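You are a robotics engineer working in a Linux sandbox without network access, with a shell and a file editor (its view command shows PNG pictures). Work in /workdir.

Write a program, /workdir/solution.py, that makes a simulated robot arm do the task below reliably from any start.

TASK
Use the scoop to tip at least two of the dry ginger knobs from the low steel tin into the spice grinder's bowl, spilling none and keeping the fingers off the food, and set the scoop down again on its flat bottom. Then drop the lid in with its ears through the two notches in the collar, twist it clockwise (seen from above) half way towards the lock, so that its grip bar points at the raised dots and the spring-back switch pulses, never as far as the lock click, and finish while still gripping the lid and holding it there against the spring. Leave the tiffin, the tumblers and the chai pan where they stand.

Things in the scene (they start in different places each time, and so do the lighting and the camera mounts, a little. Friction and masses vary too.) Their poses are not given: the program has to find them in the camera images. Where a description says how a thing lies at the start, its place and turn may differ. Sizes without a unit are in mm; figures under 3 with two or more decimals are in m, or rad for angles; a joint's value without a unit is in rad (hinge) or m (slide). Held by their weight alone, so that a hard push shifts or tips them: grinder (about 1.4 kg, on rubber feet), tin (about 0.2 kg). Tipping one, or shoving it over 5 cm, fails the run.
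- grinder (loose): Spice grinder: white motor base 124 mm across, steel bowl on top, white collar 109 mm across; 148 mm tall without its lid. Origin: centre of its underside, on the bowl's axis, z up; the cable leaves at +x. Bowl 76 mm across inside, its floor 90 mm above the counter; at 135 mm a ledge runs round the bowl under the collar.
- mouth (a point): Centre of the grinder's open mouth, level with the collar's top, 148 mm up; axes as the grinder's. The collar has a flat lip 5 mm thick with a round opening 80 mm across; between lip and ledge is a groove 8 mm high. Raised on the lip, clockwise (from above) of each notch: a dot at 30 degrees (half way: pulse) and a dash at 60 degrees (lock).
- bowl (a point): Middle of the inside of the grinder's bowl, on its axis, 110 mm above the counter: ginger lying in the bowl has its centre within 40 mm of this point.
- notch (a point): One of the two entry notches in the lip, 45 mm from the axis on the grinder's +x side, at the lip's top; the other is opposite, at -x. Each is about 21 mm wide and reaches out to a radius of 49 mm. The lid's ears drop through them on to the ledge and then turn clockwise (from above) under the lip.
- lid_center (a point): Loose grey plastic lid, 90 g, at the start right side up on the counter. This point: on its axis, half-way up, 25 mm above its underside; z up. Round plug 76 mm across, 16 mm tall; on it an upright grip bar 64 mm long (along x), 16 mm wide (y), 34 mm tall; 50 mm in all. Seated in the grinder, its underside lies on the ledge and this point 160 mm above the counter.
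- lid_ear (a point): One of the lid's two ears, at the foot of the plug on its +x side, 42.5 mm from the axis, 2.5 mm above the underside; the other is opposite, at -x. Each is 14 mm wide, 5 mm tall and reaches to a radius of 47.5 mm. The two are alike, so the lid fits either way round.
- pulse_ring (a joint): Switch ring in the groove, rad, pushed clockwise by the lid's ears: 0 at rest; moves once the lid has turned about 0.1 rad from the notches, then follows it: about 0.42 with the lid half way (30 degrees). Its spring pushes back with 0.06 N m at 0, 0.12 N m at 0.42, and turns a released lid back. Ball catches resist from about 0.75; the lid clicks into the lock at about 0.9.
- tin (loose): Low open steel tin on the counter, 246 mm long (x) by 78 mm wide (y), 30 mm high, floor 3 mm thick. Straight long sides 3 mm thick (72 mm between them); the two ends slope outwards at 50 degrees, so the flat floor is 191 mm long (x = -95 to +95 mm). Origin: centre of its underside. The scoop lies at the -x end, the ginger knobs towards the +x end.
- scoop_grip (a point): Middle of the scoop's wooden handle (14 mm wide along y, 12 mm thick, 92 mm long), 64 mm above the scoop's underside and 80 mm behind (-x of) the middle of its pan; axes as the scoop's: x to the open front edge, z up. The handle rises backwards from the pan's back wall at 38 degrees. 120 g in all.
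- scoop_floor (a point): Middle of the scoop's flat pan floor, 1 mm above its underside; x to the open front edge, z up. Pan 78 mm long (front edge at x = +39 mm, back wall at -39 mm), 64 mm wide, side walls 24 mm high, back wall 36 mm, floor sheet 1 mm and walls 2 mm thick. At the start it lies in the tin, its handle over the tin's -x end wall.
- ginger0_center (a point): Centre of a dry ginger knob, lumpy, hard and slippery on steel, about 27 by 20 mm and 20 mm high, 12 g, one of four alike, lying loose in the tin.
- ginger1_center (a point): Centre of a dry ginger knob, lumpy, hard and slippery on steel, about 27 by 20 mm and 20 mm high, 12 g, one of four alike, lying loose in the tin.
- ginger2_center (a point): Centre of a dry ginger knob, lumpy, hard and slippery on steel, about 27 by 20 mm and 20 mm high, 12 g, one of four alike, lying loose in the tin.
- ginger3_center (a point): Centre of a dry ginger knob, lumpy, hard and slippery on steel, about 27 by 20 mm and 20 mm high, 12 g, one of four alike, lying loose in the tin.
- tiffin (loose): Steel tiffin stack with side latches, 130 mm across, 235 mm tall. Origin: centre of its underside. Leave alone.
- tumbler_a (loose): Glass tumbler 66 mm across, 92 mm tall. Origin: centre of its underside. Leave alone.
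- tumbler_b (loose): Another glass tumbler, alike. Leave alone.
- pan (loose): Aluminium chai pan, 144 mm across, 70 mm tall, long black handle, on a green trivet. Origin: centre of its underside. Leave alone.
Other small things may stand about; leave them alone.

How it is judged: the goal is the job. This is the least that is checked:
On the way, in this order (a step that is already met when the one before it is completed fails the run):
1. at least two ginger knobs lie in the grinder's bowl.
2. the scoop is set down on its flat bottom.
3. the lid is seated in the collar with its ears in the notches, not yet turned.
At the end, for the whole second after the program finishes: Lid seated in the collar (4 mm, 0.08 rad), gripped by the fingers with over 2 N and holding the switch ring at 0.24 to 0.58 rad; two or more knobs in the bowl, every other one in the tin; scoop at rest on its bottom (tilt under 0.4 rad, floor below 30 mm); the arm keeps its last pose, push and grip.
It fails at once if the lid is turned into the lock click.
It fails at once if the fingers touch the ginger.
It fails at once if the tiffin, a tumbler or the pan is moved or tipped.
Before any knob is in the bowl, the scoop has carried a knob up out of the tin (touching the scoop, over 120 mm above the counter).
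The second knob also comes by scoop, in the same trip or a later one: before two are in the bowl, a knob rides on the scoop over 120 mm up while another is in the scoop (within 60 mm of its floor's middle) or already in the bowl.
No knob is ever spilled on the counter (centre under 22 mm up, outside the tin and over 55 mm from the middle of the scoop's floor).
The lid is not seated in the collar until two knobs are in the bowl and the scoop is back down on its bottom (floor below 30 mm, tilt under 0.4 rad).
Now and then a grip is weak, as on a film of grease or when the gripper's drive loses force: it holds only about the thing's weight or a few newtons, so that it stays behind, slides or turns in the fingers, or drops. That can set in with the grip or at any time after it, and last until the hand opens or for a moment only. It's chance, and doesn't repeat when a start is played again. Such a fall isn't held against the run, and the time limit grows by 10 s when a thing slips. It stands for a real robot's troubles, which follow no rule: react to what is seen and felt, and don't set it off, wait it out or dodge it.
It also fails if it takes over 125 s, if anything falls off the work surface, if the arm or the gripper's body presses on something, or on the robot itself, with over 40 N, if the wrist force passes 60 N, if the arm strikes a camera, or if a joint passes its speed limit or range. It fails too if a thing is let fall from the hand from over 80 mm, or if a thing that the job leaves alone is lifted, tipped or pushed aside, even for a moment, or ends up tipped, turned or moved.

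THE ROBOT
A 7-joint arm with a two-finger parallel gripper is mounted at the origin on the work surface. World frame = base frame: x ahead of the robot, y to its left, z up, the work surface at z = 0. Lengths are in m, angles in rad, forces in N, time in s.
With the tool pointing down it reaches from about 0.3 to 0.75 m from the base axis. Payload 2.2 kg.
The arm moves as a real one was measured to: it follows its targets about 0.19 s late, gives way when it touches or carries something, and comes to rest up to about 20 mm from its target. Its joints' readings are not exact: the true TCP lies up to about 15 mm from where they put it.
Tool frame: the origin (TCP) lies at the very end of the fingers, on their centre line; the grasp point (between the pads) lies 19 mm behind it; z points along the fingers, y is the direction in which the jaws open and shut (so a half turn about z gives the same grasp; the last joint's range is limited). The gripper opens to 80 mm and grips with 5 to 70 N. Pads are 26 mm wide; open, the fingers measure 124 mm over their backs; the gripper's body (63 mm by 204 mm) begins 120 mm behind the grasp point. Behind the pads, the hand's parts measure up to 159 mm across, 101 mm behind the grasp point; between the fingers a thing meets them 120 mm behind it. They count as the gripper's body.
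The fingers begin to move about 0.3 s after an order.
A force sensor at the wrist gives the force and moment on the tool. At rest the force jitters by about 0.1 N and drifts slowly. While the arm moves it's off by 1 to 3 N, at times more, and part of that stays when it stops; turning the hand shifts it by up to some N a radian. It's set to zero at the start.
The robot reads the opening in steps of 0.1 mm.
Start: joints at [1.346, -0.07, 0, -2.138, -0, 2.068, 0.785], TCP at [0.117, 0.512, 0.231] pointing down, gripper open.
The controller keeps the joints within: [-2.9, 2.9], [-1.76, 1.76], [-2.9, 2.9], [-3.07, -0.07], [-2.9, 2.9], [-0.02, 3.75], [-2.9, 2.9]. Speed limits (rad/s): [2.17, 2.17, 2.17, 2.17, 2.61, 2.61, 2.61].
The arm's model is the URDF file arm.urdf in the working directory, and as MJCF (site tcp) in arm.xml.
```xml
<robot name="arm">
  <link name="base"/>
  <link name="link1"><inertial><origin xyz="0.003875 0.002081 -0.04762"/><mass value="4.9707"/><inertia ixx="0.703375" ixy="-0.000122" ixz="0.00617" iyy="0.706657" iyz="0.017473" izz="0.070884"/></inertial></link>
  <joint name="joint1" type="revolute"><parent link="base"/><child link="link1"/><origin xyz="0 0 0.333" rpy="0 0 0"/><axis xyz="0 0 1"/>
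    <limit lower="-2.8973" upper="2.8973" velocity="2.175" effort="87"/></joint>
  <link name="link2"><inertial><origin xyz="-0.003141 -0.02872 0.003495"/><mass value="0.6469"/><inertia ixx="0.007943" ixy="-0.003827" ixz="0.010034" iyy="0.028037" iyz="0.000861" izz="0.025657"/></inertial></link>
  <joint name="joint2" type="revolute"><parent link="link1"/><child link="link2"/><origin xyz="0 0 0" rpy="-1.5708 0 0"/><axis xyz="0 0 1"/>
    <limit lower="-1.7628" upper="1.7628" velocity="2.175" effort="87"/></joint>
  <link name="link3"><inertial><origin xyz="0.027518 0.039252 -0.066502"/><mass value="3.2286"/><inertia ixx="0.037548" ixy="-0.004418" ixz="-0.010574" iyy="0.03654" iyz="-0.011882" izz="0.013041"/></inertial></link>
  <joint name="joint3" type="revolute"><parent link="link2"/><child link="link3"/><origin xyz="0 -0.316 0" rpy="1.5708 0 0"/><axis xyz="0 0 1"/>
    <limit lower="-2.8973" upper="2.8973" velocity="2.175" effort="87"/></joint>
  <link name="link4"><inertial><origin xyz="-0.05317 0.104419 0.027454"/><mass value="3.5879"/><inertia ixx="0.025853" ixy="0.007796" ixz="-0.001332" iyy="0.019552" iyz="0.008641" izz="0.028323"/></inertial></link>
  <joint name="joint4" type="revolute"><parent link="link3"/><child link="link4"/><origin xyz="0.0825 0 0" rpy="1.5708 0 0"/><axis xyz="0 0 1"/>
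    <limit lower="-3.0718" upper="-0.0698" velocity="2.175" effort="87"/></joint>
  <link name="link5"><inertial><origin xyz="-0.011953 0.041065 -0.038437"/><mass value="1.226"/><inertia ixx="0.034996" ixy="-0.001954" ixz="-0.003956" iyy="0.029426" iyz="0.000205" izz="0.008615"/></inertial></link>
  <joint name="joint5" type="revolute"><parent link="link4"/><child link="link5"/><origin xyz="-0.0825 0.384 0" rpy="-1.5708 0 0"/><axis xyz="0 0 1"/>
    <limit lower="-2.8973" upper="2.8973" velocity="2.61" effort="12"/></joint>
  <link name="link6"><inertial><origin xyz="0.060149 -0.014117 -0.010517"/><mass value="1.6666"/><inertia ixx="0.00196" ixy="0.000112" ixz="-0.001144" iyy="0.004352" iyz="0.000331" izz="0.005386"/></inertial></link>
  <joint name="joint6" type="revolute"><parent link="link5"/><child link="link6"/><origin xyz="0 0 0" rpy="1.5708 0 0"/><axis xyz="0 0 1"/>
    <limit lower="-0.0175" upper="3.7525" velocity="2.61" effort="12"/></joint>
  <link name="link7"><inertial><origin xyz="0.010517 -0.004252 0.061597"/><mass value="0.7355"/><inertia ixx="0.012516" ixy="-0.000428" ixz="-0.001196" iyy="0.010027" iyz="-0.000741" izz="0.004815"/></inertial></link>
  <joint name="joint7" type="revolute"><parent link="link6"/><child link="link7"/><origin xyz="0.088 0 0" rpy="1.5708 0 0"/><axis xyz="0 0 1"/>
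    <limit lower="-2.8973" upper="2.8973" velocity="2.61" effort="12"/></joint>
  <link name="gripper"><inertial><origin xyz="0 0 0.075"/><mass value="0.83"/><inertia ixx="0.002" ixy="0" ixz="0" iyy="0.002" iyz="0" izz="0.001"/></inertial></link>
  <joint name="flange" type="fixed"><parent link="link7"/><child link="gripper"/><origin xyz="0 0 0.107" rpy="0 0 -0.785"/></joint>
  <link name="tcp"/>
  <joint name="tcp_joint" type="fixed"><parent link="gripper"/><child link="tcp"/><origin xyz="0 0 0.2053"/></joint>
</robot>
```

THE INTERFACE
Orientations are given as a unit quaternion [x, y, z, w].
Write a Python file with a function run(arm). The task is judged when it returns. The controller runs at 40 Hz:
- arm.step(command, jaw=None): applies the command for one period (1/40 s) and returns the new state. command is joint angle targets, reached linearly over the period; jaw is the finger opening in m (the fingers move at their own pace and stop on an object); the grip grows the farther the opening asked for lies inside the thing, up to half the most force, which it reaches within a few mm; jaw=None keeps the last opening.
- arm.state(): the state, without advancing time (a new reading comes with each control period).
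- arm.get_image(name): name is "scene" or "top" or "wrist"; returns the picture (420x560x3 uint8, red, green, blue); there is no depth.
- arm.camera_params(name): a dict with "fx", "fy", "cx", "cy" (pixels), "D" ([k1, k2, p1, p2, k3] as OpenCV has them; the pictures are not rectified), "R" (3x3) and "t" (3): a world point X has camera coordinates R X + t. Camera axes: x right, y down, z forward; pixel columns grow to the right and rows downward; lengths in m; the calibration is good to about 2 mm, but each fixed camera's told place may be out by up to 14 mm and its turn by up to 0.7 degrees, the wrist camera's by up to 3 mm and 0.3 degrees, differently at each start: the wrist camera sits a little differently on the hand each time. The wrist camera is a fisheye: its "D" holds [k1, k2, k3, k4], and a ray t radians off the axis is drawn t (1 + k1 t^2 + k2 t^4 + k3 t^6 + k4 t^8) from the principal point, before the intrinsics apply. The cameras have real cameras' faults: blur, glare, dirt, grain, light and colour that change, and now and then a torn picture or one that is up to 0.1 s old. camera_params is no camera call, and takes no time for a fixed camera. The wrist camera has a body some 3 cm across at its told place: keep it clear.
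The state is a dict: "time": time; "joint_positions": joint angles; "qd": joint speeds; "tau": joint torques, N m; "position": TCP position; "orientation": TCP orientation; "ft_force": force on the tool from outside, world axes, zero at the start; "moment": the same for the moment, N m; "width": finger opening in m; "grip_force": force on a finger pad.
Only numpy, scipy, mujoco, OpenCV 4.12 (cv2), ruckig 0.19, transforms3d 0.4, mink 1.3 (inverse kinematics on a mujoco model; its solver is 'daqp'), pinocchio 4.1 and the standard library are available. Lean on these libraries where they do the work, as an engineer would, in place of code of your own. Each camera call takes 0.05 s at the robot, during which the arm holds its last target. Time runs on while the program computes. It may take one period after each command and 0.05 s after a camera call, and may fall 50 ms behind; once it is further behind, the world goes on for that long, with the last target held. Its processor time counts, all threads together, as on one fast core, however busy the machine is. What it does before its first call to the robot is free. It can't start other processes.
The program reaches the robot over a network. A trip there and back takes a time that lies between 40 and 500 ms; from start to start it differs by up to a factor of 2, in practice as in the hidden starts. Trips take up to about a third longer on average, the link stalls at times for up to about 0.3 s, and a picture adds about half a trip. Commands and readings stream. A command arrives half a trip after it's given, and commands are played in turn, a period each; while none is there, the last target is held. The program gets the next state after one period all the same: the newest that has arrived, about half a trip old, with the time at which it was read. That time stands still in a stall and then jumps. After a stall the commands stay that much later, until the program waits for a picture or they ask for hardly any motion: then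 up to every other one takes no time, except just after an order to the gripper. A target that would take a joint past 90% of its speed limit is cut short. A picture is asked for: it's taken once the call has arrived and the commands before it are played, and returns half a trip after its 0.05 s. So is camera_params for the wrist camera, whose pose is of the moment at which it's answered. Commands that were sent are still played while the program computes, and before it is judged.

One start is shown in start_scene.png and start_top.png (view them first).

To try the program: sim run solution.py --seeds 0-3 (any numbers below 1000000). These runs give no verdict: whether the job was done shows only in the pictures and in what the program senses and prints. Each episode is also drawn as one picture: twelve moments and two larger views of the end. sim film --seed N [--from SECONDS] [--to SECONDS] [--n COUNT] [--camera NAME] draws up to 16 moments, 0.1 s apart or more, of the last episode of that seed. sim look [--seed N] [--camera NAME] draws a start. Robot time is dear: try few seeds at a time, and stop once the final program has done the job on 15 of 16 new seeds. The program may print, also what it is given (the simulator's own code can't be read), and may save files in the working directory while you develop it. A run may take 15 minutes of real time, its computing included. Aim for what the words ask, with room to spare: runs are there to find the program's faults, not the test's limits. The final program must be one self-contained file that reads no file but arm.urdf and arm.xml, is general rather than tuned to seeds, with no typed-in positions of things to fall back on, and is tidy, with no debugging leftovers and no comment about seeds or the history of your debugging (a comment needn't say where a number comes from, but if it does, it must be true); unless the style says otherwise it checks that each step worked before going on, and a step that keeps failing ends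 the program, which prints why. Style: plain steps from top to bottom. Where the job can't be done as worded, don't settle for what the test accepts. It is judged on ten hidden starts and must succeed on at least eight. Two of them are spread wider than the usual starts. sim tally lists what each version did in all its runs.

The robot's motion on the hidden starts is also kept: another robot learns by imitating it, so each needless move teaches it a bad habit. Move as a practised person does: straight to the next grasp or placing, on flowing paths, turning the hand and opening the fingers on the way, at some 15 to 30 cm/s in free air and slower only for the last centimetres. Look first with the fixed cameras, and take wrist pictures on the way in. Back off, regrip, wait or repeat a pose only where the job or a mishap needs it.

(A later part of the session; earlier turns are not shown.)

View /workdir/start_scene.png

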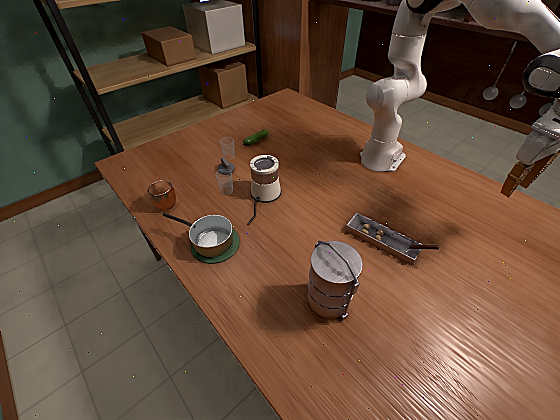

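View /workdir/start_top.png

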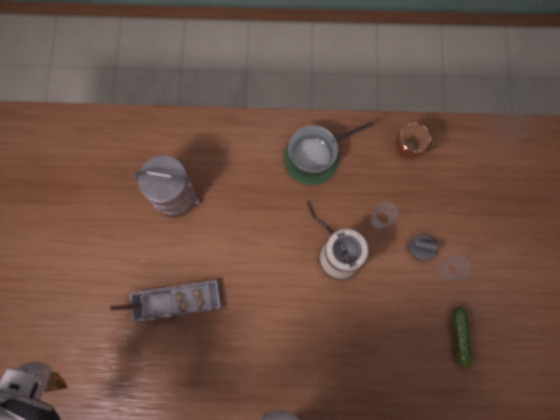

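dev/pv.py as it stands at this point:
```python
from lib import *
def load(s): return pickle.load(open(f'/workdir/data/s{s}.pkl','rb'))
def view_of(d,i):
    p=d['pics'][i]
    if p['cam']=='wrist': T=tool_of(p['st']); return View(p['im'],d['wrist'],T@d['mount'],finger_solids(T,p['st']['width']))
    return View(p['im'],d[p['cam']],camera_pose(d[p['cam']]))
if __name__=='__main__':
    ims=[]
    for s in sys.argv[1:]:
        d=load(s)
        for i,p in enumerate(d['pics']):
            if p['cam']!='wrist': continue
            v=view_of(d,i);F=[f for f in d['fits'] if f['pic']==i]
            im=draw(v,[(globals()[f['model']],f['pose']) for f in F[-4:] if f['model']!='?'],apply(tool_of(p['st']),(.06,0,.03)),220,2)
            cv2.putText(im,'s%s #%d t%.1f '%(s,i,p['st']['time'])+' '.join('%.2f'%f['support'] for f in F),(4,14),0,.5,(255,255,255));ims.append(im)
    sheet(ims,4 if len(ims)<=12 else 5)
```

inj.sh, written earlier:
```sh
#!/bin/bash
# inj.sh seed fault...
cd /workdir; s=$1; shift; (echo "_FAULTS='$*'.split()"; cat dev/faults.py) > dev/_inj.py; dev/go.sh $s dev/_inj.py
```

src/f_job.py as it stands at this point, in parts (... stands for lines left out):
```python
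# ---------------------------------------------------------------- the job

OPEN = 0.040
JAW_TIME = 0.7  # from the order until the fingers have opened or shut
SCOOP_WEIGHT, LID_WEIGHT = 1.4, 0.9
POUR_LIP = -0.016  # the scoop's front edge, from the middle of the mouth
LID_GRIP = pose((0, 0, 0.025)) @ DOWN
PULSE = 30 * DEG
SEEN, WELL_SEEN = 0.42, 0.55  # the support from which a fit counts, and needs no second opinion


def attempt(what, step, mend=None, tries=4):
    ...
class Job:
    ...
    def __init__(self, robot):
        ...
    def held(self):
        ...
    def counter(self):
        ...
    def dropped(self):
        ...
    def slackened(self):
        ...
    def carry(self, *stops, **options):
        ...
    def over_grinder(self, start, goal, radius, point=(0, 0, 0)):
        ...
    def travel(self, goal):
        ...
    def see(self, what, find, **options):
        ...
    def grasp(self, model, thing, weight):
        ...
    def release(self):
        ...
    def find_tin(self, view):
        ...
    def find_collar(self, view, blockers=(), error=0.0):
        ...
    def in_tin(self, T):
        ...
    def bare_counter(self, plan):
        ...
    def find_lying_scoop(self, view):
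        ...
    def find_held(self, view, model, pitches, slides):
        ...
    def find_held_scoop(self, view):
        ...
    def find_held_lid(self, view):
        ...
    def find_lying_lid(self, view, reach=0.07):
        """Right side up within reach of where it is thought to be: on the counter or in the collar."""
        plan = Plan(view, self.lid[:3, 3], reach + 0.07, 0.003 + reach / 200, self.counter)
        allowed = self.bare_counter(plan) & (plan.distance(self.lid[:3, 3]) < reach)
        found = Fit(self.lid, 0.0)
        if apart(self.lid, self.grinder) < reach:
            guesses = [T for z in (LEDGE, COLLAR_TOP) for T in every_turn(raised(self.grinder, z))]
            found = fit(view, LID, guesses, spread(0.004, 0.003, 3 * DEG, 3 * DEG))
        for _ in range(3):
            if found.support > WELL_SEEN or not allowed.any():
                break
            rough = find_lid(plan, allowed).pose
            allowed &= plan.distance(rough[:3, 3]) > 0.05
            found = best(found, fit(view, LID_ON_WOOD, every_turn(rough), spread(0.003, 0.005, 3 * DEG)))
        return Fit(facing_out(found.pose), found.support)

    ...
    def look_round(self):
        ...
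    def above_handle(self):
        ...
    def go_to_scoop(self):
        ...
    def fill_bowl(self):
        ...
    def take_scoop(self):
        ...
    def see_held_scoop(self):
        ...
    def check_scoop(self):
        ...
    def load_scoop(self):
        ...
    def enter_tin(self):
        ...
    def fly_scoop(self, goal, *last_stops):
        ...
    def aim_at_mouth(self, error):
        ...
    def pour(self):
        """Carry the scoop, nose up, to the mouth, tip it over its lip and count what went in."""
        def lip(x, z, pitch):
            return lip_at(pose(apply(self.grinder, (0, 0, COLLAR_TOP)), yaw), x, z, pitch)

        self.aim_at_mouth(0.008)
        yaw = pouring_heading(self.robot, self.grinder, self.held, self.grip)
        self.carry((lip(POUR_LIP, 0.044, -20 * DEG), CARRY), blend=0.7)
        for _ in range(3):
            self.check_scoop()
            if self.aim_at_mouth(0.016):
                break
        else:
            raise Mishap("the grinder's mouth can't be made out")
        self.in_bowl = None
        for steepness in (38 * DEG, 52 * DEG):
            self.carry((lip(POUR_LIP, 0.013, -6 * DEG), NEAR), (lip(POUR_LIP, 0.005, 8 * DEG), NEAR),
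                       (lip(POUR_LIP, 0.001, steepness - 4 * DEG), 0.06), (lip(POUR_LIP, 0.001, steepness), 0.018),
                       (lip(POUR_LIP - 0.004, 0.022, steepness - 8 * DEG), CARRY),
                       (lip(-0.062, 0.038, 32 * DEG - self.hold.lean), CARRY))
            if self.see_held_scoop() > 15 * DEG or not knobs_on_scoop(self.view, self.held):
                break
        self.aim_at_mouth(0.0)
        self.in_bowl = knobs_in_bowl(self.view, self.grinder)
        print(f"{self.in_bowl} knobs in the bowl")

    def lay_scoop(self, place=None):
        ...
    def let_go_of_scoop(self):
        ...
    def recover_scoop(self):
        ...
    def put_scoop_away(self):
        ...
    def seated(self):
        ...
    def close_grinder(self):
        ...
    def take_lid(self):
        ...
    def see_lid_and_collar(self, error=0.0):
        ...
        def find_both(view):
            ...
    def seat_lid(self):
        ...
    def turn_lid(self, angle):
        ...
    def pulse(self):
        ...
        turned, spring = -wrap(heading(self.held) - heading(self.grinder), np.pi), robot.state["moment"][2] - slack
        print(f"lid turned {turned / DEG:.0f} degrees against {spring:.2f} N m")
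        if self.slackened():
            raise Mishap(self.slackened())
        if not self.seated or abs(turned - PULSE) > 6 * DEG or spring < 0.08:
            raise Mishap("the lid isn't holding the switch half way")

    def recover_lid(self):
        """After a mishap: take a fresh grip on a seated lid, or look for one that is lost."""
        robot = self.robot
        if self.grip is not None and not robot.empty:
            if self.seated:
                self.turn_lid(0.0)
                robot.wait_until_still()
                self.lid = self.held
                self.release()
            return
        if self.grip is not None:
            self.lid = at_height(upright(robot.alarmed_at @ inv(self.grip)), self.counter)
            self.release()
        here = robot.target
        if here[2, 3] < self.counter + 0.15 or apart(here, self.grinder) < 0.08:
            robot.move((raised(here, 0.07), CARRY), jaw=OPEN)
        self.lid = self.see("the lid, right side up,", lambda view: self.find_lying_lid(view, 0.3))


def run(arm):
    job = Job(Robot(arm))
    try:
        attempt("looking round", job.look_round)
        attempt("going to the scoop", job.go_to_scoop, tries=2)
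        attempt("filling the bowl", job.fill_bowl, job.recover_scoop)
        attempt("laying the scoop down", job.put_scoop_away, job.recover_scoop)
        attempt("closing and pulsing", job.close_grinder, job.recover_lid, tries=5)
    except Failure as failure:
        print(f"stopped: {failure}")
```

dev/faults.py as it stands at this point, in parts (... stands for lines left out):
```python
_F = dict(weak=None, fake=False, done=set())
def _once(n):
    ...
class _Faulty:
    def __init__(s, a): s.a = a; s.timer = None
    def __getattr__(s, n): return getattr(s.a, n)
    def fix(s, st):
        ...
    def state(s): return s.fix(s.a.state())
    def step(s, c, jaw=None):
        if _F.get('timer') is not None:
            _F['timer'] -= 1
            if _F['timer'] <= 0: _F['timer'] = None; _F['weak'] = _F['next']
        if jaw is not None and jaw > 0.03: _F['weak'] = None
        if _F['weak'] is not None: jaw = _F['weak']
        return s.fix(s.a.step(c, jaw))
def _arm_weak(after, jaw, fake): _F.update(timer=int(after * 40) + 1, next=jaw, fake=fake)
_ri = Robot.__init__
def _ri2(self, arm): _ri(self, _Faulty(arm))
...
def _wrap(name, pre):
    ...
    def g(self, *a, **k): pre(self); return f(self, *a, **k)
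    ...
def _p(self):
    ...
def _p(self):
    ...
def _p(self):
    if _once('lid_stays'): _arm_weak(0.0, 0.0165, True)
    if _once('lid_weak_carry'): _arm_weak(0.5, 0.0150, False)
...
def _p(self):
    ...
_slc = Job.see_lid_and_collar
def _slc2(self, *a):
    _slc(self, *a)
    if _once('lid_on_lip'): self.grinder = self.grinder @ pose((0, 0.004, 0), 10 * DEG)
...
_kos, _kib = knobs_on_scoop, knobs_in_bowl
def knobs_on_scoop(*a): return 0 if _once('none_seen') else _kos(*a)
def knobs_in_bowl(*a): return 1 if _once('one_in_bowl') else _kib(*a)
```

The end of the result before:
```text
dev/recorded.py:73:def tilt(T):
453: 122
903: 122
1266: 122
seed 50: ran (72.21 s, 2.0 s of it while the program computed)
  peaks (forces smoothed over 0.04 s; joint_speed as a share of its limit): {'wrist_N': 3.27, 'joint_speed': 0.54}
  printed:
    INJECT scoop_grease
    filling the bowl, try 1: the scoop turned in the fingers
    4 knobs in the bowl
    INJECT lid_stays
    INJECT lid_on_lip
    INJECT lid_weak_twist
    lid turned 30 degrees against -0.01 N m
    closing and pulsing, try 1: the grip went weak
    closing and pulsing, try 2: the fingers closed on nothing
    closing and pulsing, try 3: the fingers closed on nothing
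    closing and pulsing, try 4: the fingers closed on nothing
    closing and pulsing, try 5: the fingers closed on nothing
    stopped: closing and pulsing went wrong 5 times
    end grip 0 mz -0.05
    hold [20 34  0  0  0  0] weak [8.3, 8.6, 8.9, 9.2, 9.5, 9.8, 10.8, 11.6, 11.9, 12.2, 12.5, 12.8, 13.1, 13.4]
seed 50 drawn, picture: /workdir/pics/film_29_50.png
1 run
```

```bash
cd /workdir && python dev/pv.py 50; python - <<'E'
import sys;sys.path.insert(0,'dev')
from pv import *
d=load(50);print([(round(l['time'],1),round(l['width']*1e3,1),round(l['grip_force'])) for l in d['log'][::30]])
E
```

View /workdir/pics/a.png

View /workdir/pics/film_29_50.png

```text
[(1.0, 80.5, 0), (1.8, 78.9, 0), (2.6, 40.0, 0), (4.0, 40.0, 0), (4.7, 40.0, 0), (5.4, 40.0, 0), (6.8, 11.7, 35), (7.6, 11.7, 35), (8.3, 13.2, 6), (9.0, 13.3, 5), (9.8, 13.3, 6), (11.7, 13.3, 6), (12.5, 13.3, 6), (13.3, 13.3, 6), (14.0, 39.9, 0), (15.9, 40.0, 0), (16.6, 40.0, 0), (17.4, 40.0, 0), (18.7, 11.7, 35), (19.5, 11.7, 35), (20.2, 11.7, 35), (20.9, 11.7, 35), (22.3, 11.7, 35), (23.0, 11.7, 35), (23.8, 11.7, 35), (25.1, 11.7, 35), (25.9, 11.7, 35), (26.6, 11.7, 35), (27.4, 11.7, 35), (28.8, 11.7, 35), (29.6, 11.7, 35), (30.2, 11.7, 35), (31.0, 11.7, 35), (32.3, 40.0, 0), (33.1, 40.0, 0), (33.8, 40.0, 0), (35.2, 40.0, 0), (36.0, 40.0, 0), (36.7, 40.0, 0), (38.0, 14.0, 35), (38.8, 16.5, 0), (39.5, 16.5, 0), (40.9, 16.5, 0), (41.7, 16.5, 0), (42.4, 16.5, 0), (43.2, 15.9, 0), (44.5, 15.5, 0), (45.2, 15.5, 0), (46.0, 15.5, 0), (46.6, 15.5, 0), (47.5, 40.0, 0), (48.8, 40.0, 0), (49.6, 40.0, 0), (50.9, 0.4, 0), (51.6, 39.6, 0), (53.1, 40.0, 0), (54.6, 40.0, 0), (55.3, 40.0, 0), (56.7, 0.4, 0), (57.4, 14.5, 0), (58.8, 40.0, 0), (59.5, 40.0, 0), (61.0, 40.0, 0), (61.7, 40.0, 0), (63.0, 0.4, 0), (63.8, 39.9, 0), (65.2, 40.0, 0), (66.6, 40.0, 0), (67.4, 40.0, 0), (68.6, 0.4, 0)]
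```

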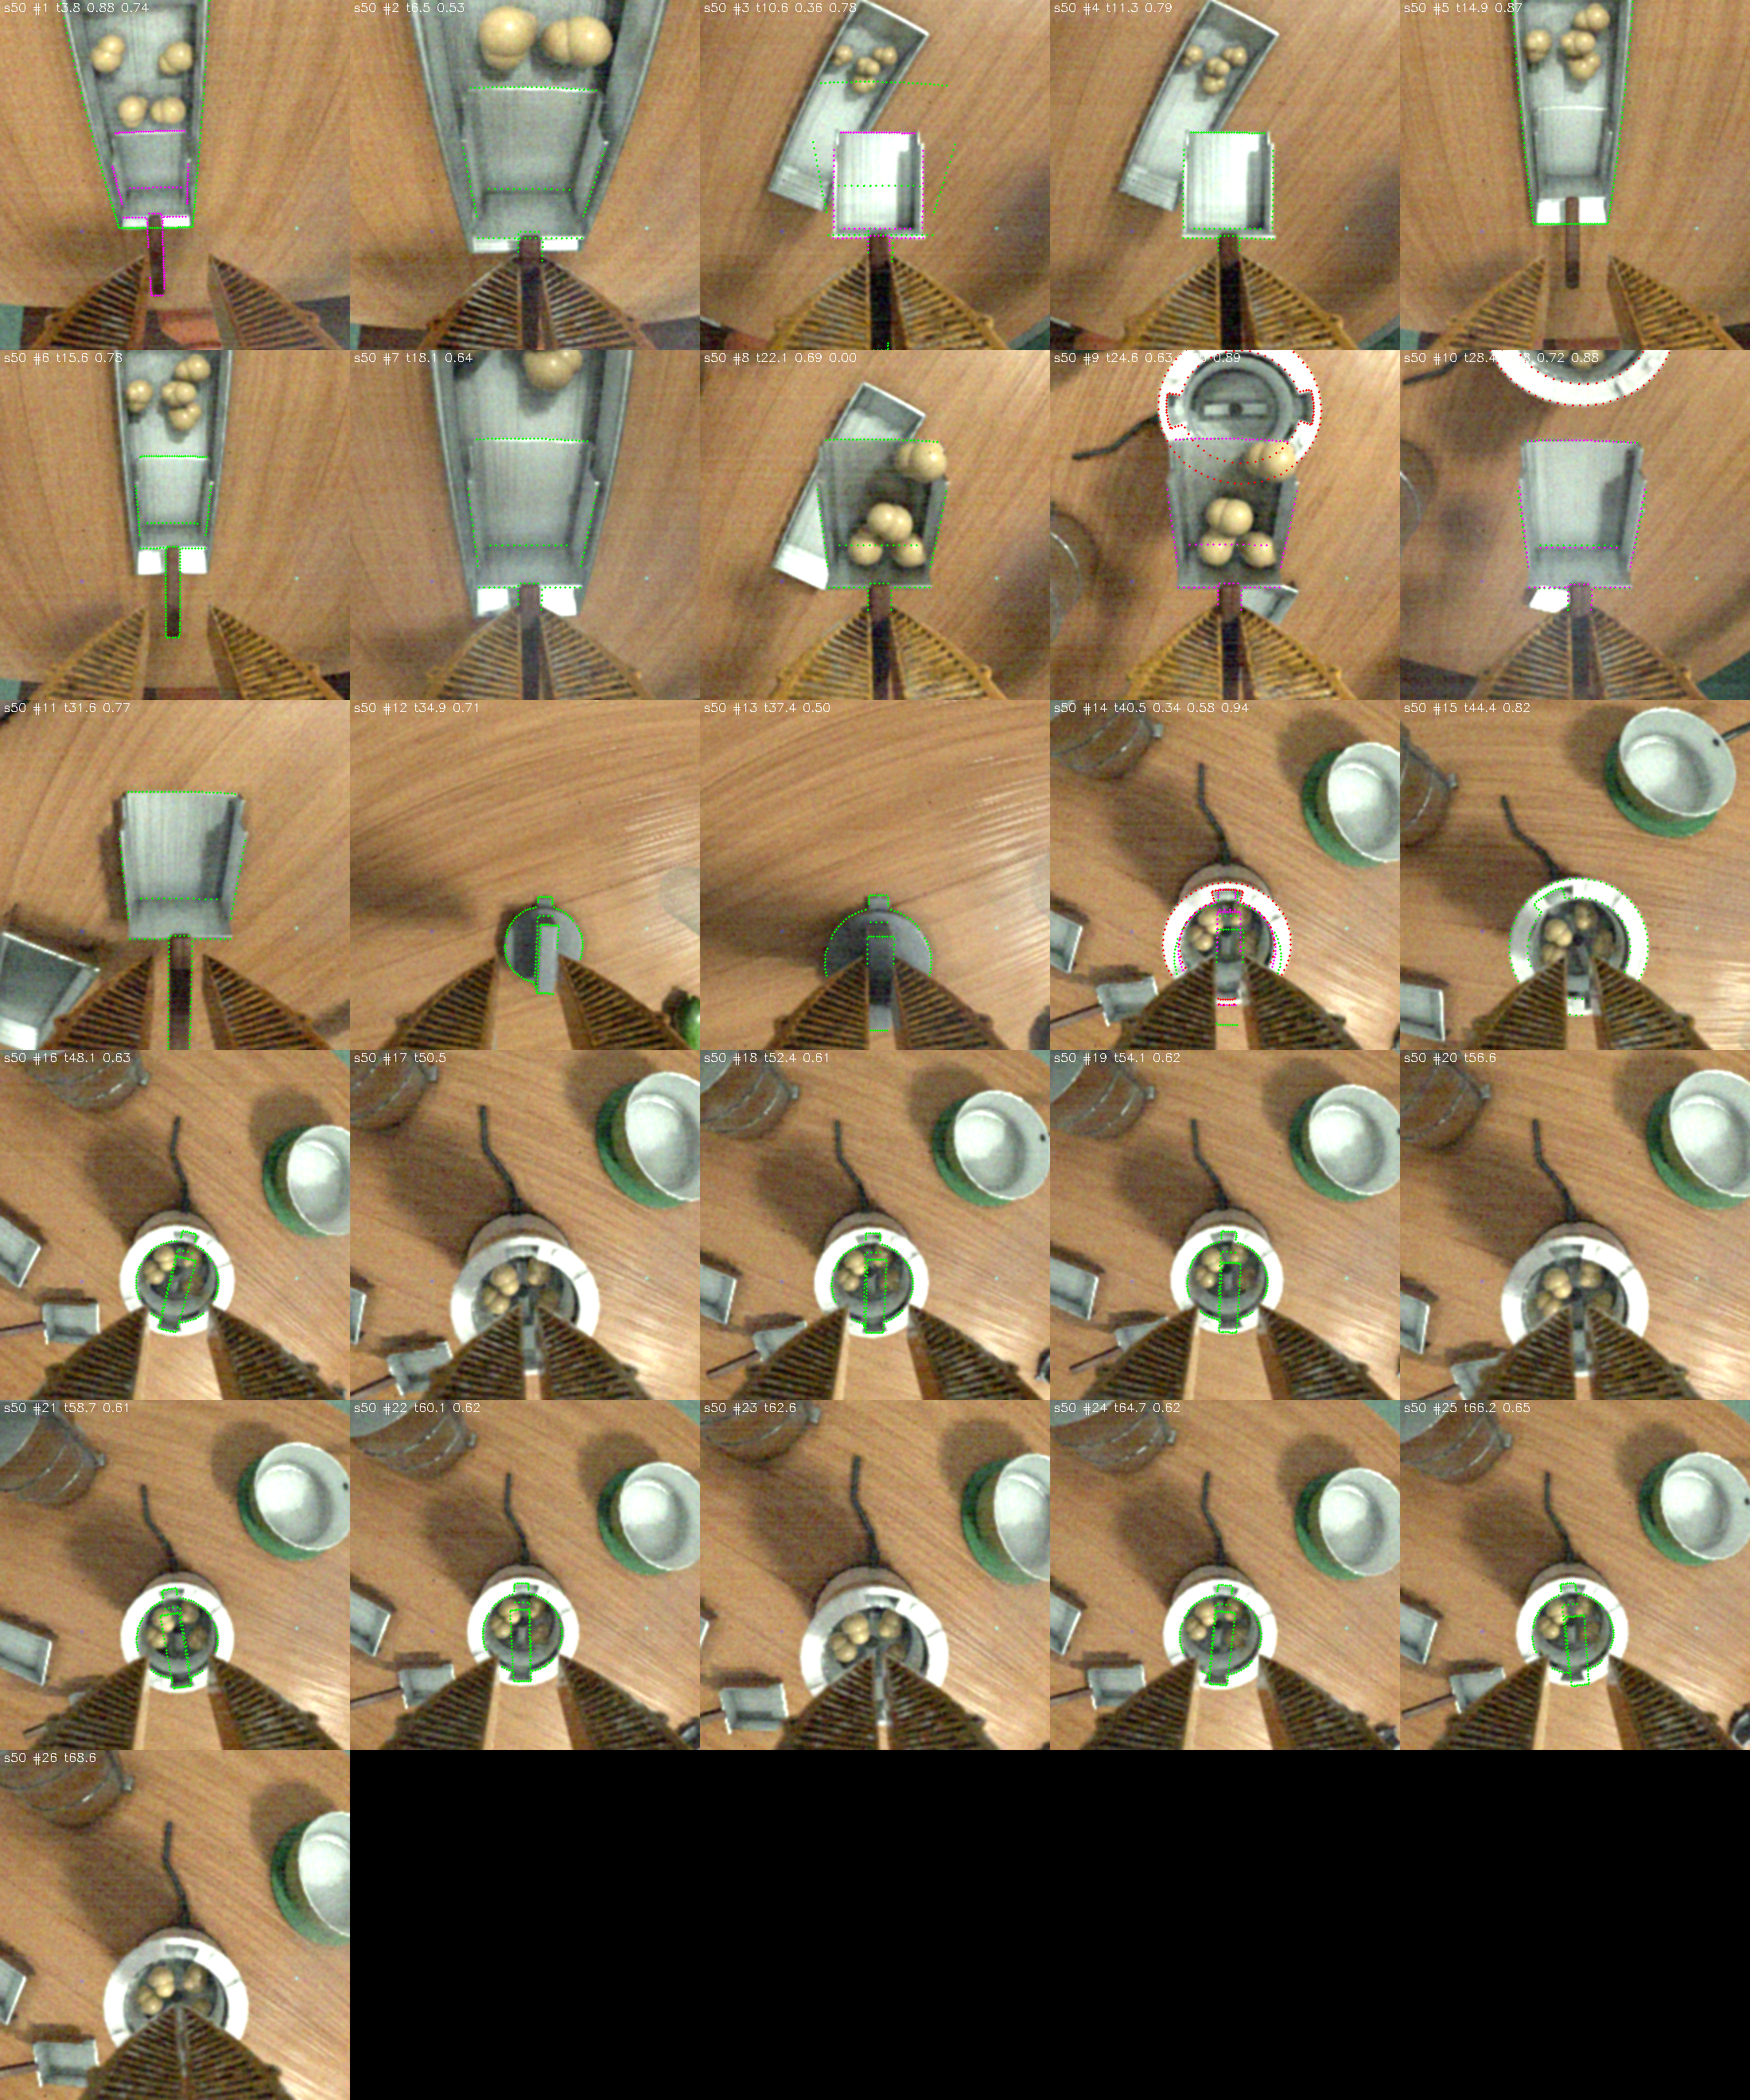

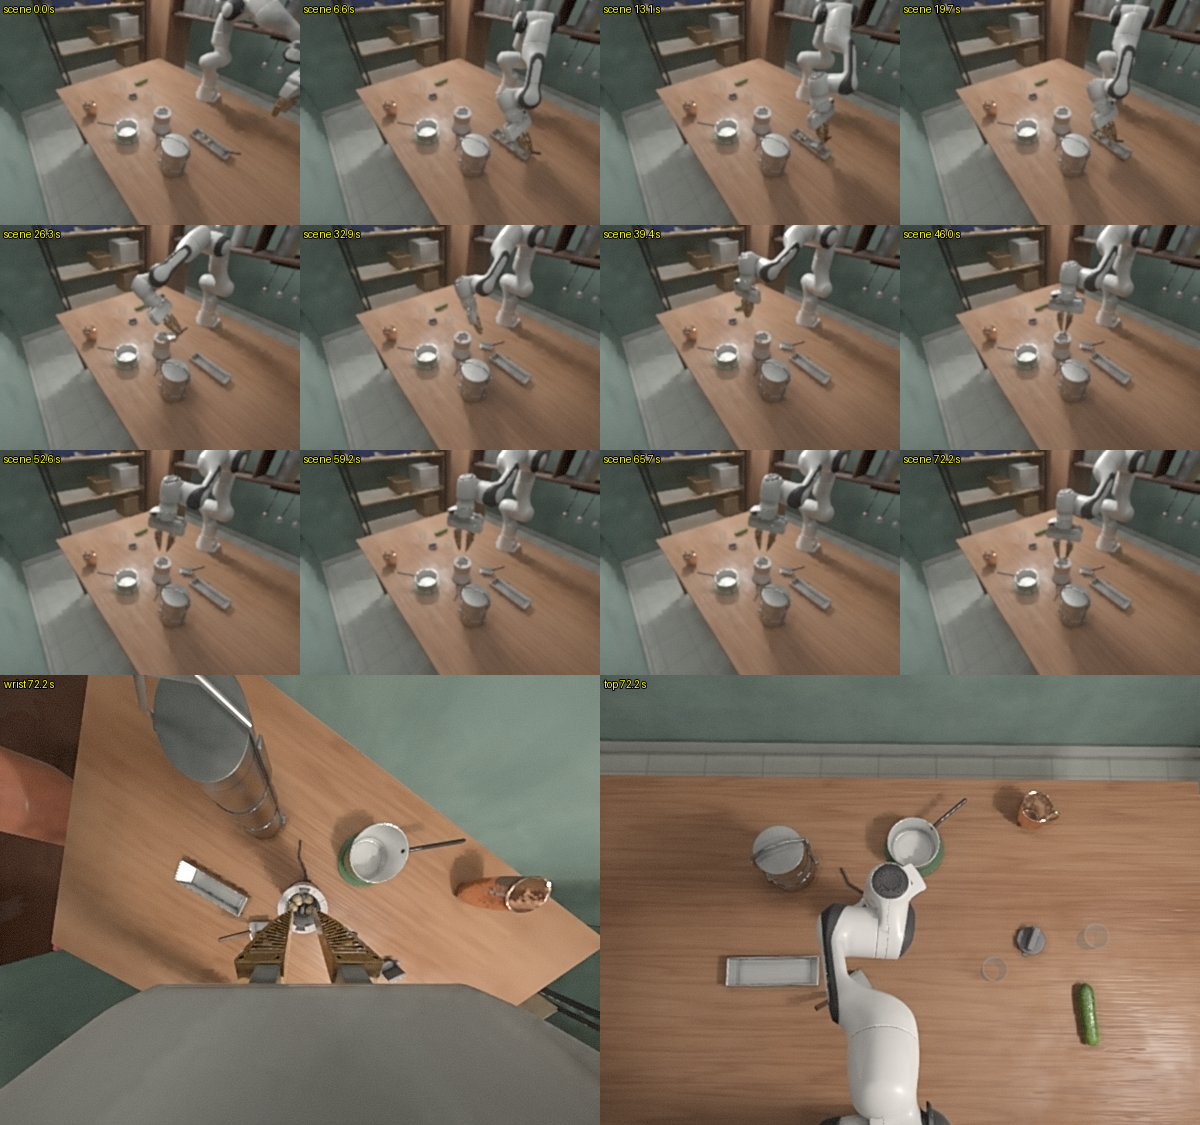

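```bash
cd /workdir && python - <<'E'
import sys;sys.path.insert(0,'dev')
from pv import *
ims=[]
for s in (50,25,26,31,33,9,3,4,5,7,11,39,41):
    d=load(s);P=[i for i,p in enumerate(d['pics']) if 'pour' in p['where']]
    for i in (P[0]-1,P[0]) if s in(50,25,26) else (P[0],):
        im=d['pics'][i]['im'];im=np.clip(im[...,::-1]*(125/im.mean()),0,255).astype(np.uint8)
        im=cv2.resize(im[70:260,205:395],None,fx=2.2,fy=2.2,interpolation=cv2.INTER_CUBIC);cv2.putText(im,str(s),(5,20),0,.7,(255,255,255),2);ims.append(im)
sheet(ims,4)
E
sed -n 1,80p dev/scoopsim.py
```

View /workdir/pics/a.png

```text
import mujoco,numpy as np,sys
from multiprocessing import Pool
from scipy.ndimage import convolve1d
from scipy.spatial.transform import Rotation as R
D=np.pi/180
def model(rng):
    mu=rng.uniform(.2,.45);k=''
    for i,(x,y) in enumerate([(.025,.017),(.025,-.017),(.068,.017),(.068,-.017)]):
        k+=f'<body name="k{i}" pos="{x+rng.uniform(-.007,.007)} {y+rng.uniform(-.003,.003)} .0135" euler="0 0 {rng.uniform(0,6.3)}"><freejoint/>'+''.join(f'<geom type="sphere" size="{r}" pos="{p}" mass="{m}" friction="{mu} .001 .00005" condim="6" priority="1"/>' for r,p,m in[(.01,"-.0035 0 0",.007),(.008,".0055 .002 -.001",.0035),(.0065,".001 -.0055 .002",.0015)])+'</body>'
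    c,s=np.cos(50*D),np.sin(50*D);L=.0176
    ends=''.join(f'<geom type="box" size="{L+.001} .039 .0015" pos="{g*(.095+L*c+.0015*s)} 0 {.003+L*s-.0015*c}" euler="0 {-g*50*D} 0" mass=".02"/>' for g in(1,-1))
    return mujoco.MjModel.from_xml_string(f'''<mujoco><compiler angle="radian"/><option timestep=".001" cone="elliptic" impratio="5" integrator="implicitfast"/><default><geom friction=".3" solref=".005 1" solimp=".95 .99 .001"/></default><worldbody>
<geom type="plane" size="2 2 .1" friction="{rng.uniform(.4,.8)}"/>
<body name="tin"><freejoint/><geom type="box" size=".097 .039 .0015" pos="0 0 .0015" mass=".1"/><geom type="box" size=".123 .0015 .015" pos="0 .0375 .015" mass=".03"/><geom type="box" size=".123 .0015 .015" pos="0 -.0375 .015" mass=".03"/>{ends}</body>
<body name="s" gravcomp="1">'''+''.join(f'<joint type="slide" axis="{a}" armature="3" stiffness="550" damping="60" frictionloss=".3"/>' for a in("1 0 0","0 1 0","0 0 1"))+''.join(f'<joint axis="{a}" armature=".01" stiffness="25" damping="1"/>' for a in("0 0 1","0 1 0","1 0 0"))+f'''
<geom type="box" size=".039 .032 .0005" pos="-.039 0 .0005" mass=".06"/><geom type="box" size=".001 .032 .018" pos="-.077 0 .018" mass=".02"/>'''+''.join(f'<geom type="box" size=".032 .001 .012" pos="-.046 {y} .012" mass=".015"/><geom type="box" size=".007 .001 .006" pos="-.007 {y} .006" mass=".002"/>' for y in(.031,-.031))+f'</body>{k}</worldbody></mujoco>')
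def traj(keys,blend=.4):
    P=np.array([k[:4] for k in keys],float);t=[0]
    for a,b,k in zip(P,P[1:],keys[1:]):
        tcp=lambda p:np.array([p[0]/1e3-.103*np.cos(p[2]*D)+.04*np.sin(p[2]*D),p[1]/1e3+.103*np.sin(p[2]*D)+.04*np.cos(p[2]*D)])
        t.append(t[-1]+max(np.linalg.norm(tcp(b)-tcp(a)),.12*D*np.hypot(*(b-a)[2:]),.001)/k[4])
    T=np.arange(-blend/2,t[-1]+blend/2+.3,.001);Y=np.column_stack([np.interp(T,t,p) for p in P.T]);w=np.hanning(int(blend*1000))
    Y=convolve1d(Y,w/w.sum(),axis=0,mode='nearest');z=Y[:,1]/1e3+.032*abs(Y[:,3]*D)
    return np.c_[Y[:,0]/1e3,0*T,z,0*T,Y[:,2]*D,Y[:,3]*D]
def trial(a):
    keys,seed=a;rng=np.random.default_rng(seed);m=model(rng);d=mujoco.MjData(m);Y=traj(keys);ex=np.array([rng.normal()*.0015,rng.normal()*.0015,rng.normal()*.001,rng.normal()*.01,rng.normal()*.012,rng.normal()*.008])
    Y=Y+ex*np.minimum(np.arange(len(Y))/300,1)[:,None];d.qpos[7:13]=Y[0];V=np.gradient(Y,.001,axis=0);F=V*m.dof_damping[6:12]+np.gradient(V,.001,axis=0)*m.dof_armature[6:12]
    for y,f in zip(Y,F): m.qpos_spring[7:13]=y;d.qfrc_applied[6:12]=f;mujoco.mj_step(m,d)
    S=d.body('s');on=lip=sp=0
    for i in range(4):
        p=d.body(f'k{i}').xipos;l=S.xmat.reshape(3,3).T@(p-S.xpos);t=p-d.body('tin').xpos
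        if p[2]>.1: on+=1;lip+=l[0]>-.012
        elif abs(t[0])>.12 or abs(t[1])>.039: sp+=1
    return on,lip,sp,np.linalg.norm(d.body('tin').xpos[:2])*1e3
def test(name,keys,n=60):
    with Pool(4) as p: r=np.array(p.map(trial,[(keys,s) for s in range(n)]))
    print('%-26s mean %.2f  <2: %2d%%  0: %2d%% lip %.2f  spill %2d%%  tin %.1f/%.1f  T %.1f'%(name,r[:,0].mean(),100*(r[:,0]<2).mean(),100*(r[:,0]<1).mean(),r[:,1].mean(),100*(r[:,2]>0).mean(),r[:,3].mean(),r[:,3].max(),len(traj(keys))/1e3-.3),flush=True)
S=[(-13,3,0,0,0)]
def old(d=0,r=0): return S+[(-1,-2,4+d,r/2,.1),(75,-2,4+d,r/2,.1),(99,-2,4+d,r/2,.05),(117,22,-11+1.3*d,r,.05),(105,60,-22+1.5*d,r,.1),(95,130,-24,r,.2),(95,200,-18,0,.2)]
def new(p=3,x=100,x2=107,z2=11,p2=-7,x3=98,z3=36,p3=-22,v=.1,r=0,pm=-26,v2=.05):
    return S+[(-1,-2,p,r,.1),(78,-2,p,r,v),(x,-2,p,r,v2),(x2,z2,p2,r,.05),(x3,z3,p3,r,.1),(85,75,pm,r,.15),(85,200,-20,0,.2)]
if __name__=='__main__':
    test('old',old());test('old dip10',old(10));test('old dip10 sway10',old(10,10));test('old dip5 sway10',old(5,10))
    test('new',new());test('new p1',new(p=1));test('new x104',new(x=104,x2=111));test('new higher',new(x2=112,z2=17,p2=-11,x3=102));test('new tilt35',new(pm=-35));test('new fast',new(v=.2,v2=.1));test('new r5',new(r=5));test('new p10',new(p=10))
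```

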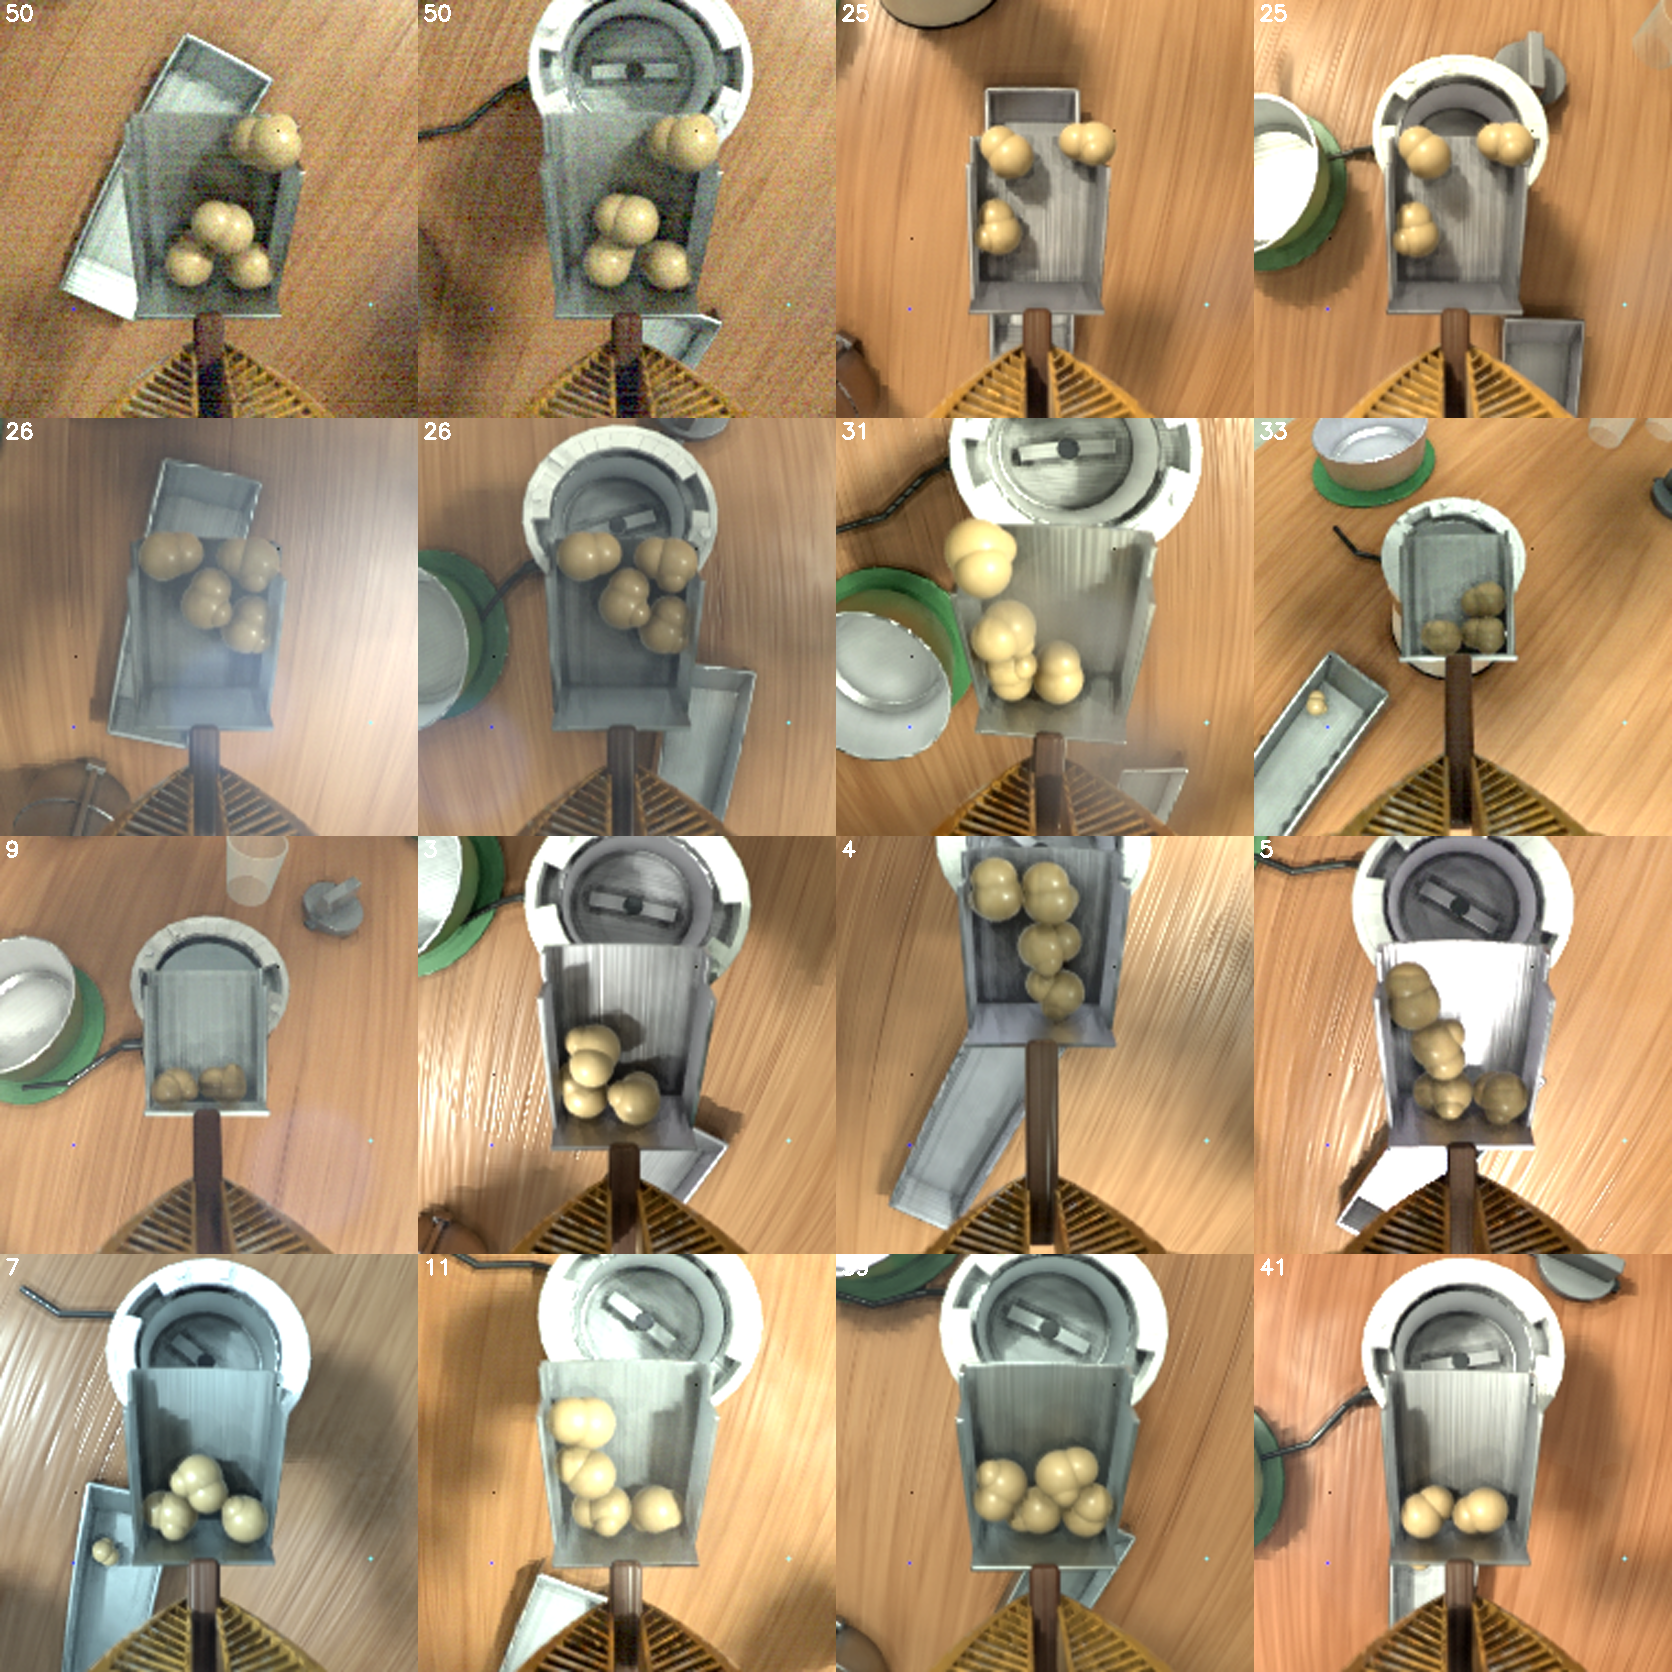

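```bash
cd /workdir && cat > dev/poursim.py <<'E'
import scoopsim as ss,mujoco,numpy as np
from scoopsim import *
GX=.22
def grinder():
    g=f'<geom type="cylinder" size=".05 .02" pos="{GX} 0 .07"/><geom type="cylinder" size=".004 .005" pos="{GX} 0 .094"/><geom type="box" size=".026 .004 .001" pos="{GX} 0 .097" euler="0 0 1"/>'
    for a in np.arange(24)*15*D:
        for r0,r1,z0,z1 in((.04,.0545,.143,.148),(.038,.05,.09,.135),(.049,.0545,.135,.143)):
            r=(r0+r1)/2;g+=f'<geom type="box" size="{(r1-r0)/2} {r1*.132} {(z1-z0)/2}" pos="{GX+r*np.cos(a)} {r*np.sin(a)} {(z0+z1)/2}" euler="0 0 {a}"/>'
    return g
class M:
    @staticmethod
    def from_xml_string(x): return _f(x.replace('<body name="tin">',grinder()+'<body name="tin">'))
_f=mujoco.MjModel.from_xml_string
class MJ: MjModel=M
ss.mujoco=MJ
def pours(x,z):
    X=GX*1e3
    return [(X-20,192,-20,0,.2),(X+x,148+z[0],-6,0,.1),(X+x,148+z[1],8,0,.1),(X+x,148+z[2],34,0,.06),(X+x,148+z[2],38,0,.018)]
V={'old':pours(-16,(20,12,9)),'-16':pours(-16,(13,5,1)),'-10':pours(-10,(13,5,0)),'-4':pours(-4,(13,5,-2)),'+2':pours(2,(13,5,-2))}
def trial(seed):
    rng=np.random.default_rng(seed);m=model(rng);d=mujoco.MjData(m);keys=new();ex=np.array([rng.normal()*.0015,rng.normal()*.0015,rng.normal()*.001,rng.normal()*.01,rng.normal()*.012,rng.normal()*.008])
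    def play(d,Y,top=None):
        V=np.gradient(Y,.001,axis=0);F=V*m.dof_damping[6:12]+np.gradient(V,.001,axis=0)*m.dof_armature[6:12]
        for y,f in zip(Y,F): m.qpos_spring[7:13]=y;d.qfrc_applied[6:12]=f;mujoco.mj_step(m,d)
    Y=traj(keys+[(GX*1e3-20,192,-20,0,.2)]);Y=Y+ex*np.minimum(np.arange(len(Y))/300,1)[:,None];d.qpos[7:13]=Y[0];play(d,Y)
    S=d.body('s');L=[(i,S.xmat.reshape(3,3).T@(d.body(f'k{i}').xipos-S.xpos)) for i in range(4) if d.body(f'k{i}').xipos[2]>.15]
    perched=sum(abs(l[1])>.0235 and l[0]>-.02 for i,l in L);out=[perched]
    import copy;e2=np.array([rng.normal()*.0015,rng.normal()*.002,rng.normal()*.0015,0,0,0])
    for k in V.values():
        e=copy.copy(d);Y=traj(k,.5);play(e,np.vstack([Y,Y[-1:].repeat(300,0)])+ex+e2)
        out.append(sum(not(np.hypot(*(e.body(f'k{i}').xipos[:2]-(GX,0)))<.038 and .09<e.body(f'k{i}').xipos[2]<.14) for i,l in L)>0)
    return out
with Pool(4) as p: r=np.array(p.map(trial,range(240)))
print('perched',(r[:,0]>0).sum(),'of',len(r))
for j,n in enumerate(V): print(n,'missed',r[:,j+1].sum(),'with perched',r[r[:,0]>0,j+1].sum())
E
cd dev && time python poursim.py
```

```text
perched 0 of 240
old missed 0 with perched 0
-16 missed 1 with perched 0
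-10 missed 0 with perched 0
-4 missed 0 with perched 0
+2 missed 1 with perched 0

real	3m39.406s
user	14m5.421s
sys	0m0.420s
```

```bash
cd /workdir/dev && sed -i 's/size=".007 .001 .006" pos="-.007 {y} .006"/size=".007 .001 .0035" pos="-.007 {y} .0035"/' scoopsim.py && sed -i 's/    import copy;/    if not perched: return out+[0]*len(V)\n    import copy;/; s/range(240)/range(400)/' poursim.py && time python poursim.py
```

```text
perched 5 of 400
old missed 0 with perched 0
-16 missed 0 with perched 0
-10 missed 0 with perched 0
-4 missed 0 with perched 0
+2 missed 0 with perched 0

real	2m9.387s
user	8m11.150s
sys	0m0.284s
```

```bash
cd /workdir && python - <<'E'
def sub(f,a,b):
    s=open(f).read(); assert s.count(a)==1,(f,a); open(f,'w').write(s.replace(a,b))
f='src/f_job.py'
sub(f,'POUR_LIP = -0.016 ','POUR_LIP = -0.010 ')
sub(f,'self.carry((lip(POUR_LIP, 0.044, -20 * DEG), CARRY), blend=0.7)','self.carry((lip(-0.018, 0.044, -20 * DEG), CARRY), blend=0.7)')
sub(f,'''(lip(POUR_LIP, 0.001, steepness - 4 * DEG), 0.06), (lip(POUR_LIP, 0.001, steepness), 0.018),
                       (lip(POUR_LIP - 0.004,''','''(lip(POUR_LIP, 0, steepness - 4 * DEG), 0.06), (lip(POUR_LIP, 0, steepness), 0.018),
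                       (lip(POUR_LIP - 0.008,''')
sub(f,'''        if apart(self.lid, self.grinder) < reach:
''','''        if apart(self.lid, self.grinder) < reach and not knobs_in_bowl(view, self.grinder):
''')
s=open(f).read()
i,j=s.index('    def recover_lid'),s.index('def run(arm)')
s=s[:i]+'''    def recover_lid(self):
        """After a mishap: take a fresh grip on a seated lid, or look from above for one that is lost."""
        robot = self.robot
        if self.grip is not None and robot.empty:
            self.lid = at_height(upright(robot.alarmed_at @ inv(self.grip)), self.counter)
            self.release()
        elif self.grip is not None:
            if not self.seated:
                return
            weak = self.slackened()
            self.turn_lid(0.0)
            robot.wait_until_still()
            self.lid = self.held
            self.release()
            if weak:
                return self.grasp(LID, self.lid, LID_WEIGHT)
        lookout = at_height(facing_out(self.lid) @ LID_GRIP, self.counter + 0.25)
        robot.move((at_height(robot.target, max(robot.target[2, 3], self.counter + 0.2)), FREE), (lookout, FREE),
                   jaw=OPEN)
        self.lid = self.see("the lid, right side up,", lambda view: self.find_lying_lid(view, 0.3))


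'''+s[j:]
open(f,'w').write(s)
f='dev/faults.py'
sub(f,"        if jaw is not None and jaw > 0.03","        if _F.get('end') is not None and _F['weak'] is not None:\n            _F['end'] -= 1\n            if _F['end'] <= 0: _F['end'] = None; _F['weak'] = None; jaw = 0.0\n        if jaw is not None and jaw > 0.03")
sub(f,"def _arm_weak(after, jaw, fake): _F.update(","def _arm_weak(after, jaw, fake, end=None): _F.update(end=end, ")
sub(f,"_arm_weak(0.0, 0.0165, True)","_arm_weak(0.0, 0.0175, True, 16)")
sub(f,"    if _once('lid_weak_carry')","    elif _once('lid_weak_carry')")
sub(f,"    if _once('lid_on_lip')","    if _once('lid_drops_on_collar'): _arm_weak(0.0, 0.02, True, 12)\n    elif _once('lid_on_lip')")
E
dev/inj.sh 51 scoop_drive lid_stays lid_on_lip lid_weak_twist; dev/inj.sh 52 none_seen empty_scoop_turns lid_drops_on_collar
```

```text
seed 51: ran (82.16 s, 2.68 s of it while the program computed)
  peaks (forces smoothed over 0.04 s; joint_speed as a share of its limit): {'wrist_N': 14.01, 'joint_speed': 0.52}
  printed:
    INJECT scoop_drive
    filling the bowl, try 1: the grip went weak
    4 knobs in the bowl
    INJECT lid_stays
    closing and pulsing, try 1: it slipped out of the fingers
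    INJECT lid_on_lip
    the lid came down on the lip
    the lid came down on the lip
    the lid came down on the lip
    the lid came down on the lip
    closing and pulsing, try 2: the lid doesn't drop through the notches
    the lid came down on the lip
    the lid came down on the lip
    the lid came down on the lip
    the lid came down on the lip
    closing and pulsing, try 3: the lid doesn't drop through the notches
    the lid came down on the lip
    the lid came down on the lip
    the lid came down on the lip
    the lid came down on the lip
    closing and pulsing, try 4: the lid doesn't drop through the notches
    the lid came down on the lip
    the lid came down on the lip
    the lid came down on the lip
    the lid came down on the lip
    closing and pulsing, try 5: the lid doesn't drop through the notches
    stopped: closing and pulsing went wrong 5 times
    end grip 35 mz 0.01
    hold [20 24  0  0  0  0] weak [6.2, 6.5, 9.0, 9.8, 10.0]
seed 51 drawn, picture: /workdir/pics/film_30_51.png
1 run
seed 52: ran (63.72 s, 1.63 s of it while the program computed)
  peaks (forces smoothed over 0.04 s; joint_speed as a share of its limit): {'wrist_N': 16.56, 'joint_speed': 0.54}
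  printed:
    INJECT none_seen
    4 knobs in the bowl
    INJECT empty_scoop_turns
    INJECT lid_drops_on_collar
    the lid came down on the lip
    the lid came down on the lip
    the lid came down on the lip
    the lid came down on the lip
    closing and pulsing, try 1: the lid doesn't drop through the notches
    the lid came down on the lip
    the lid came down on the lip
    the lid came down on the lip
    the lid came down on the lip
    closing and pulsing, try 2: the lid doesn't drop through the notches
    lid turned 30 degrees against 0.15 N m
    end grip 35 mz 0.16
    hold [20 34  0  0  0  0] weak [25.1, 25.3, 25.7, 25.9, 26.3, 26.6, 36.5]
seed 52 drawn, picture: /workdir/pics/film_31_52.png
1 run
```

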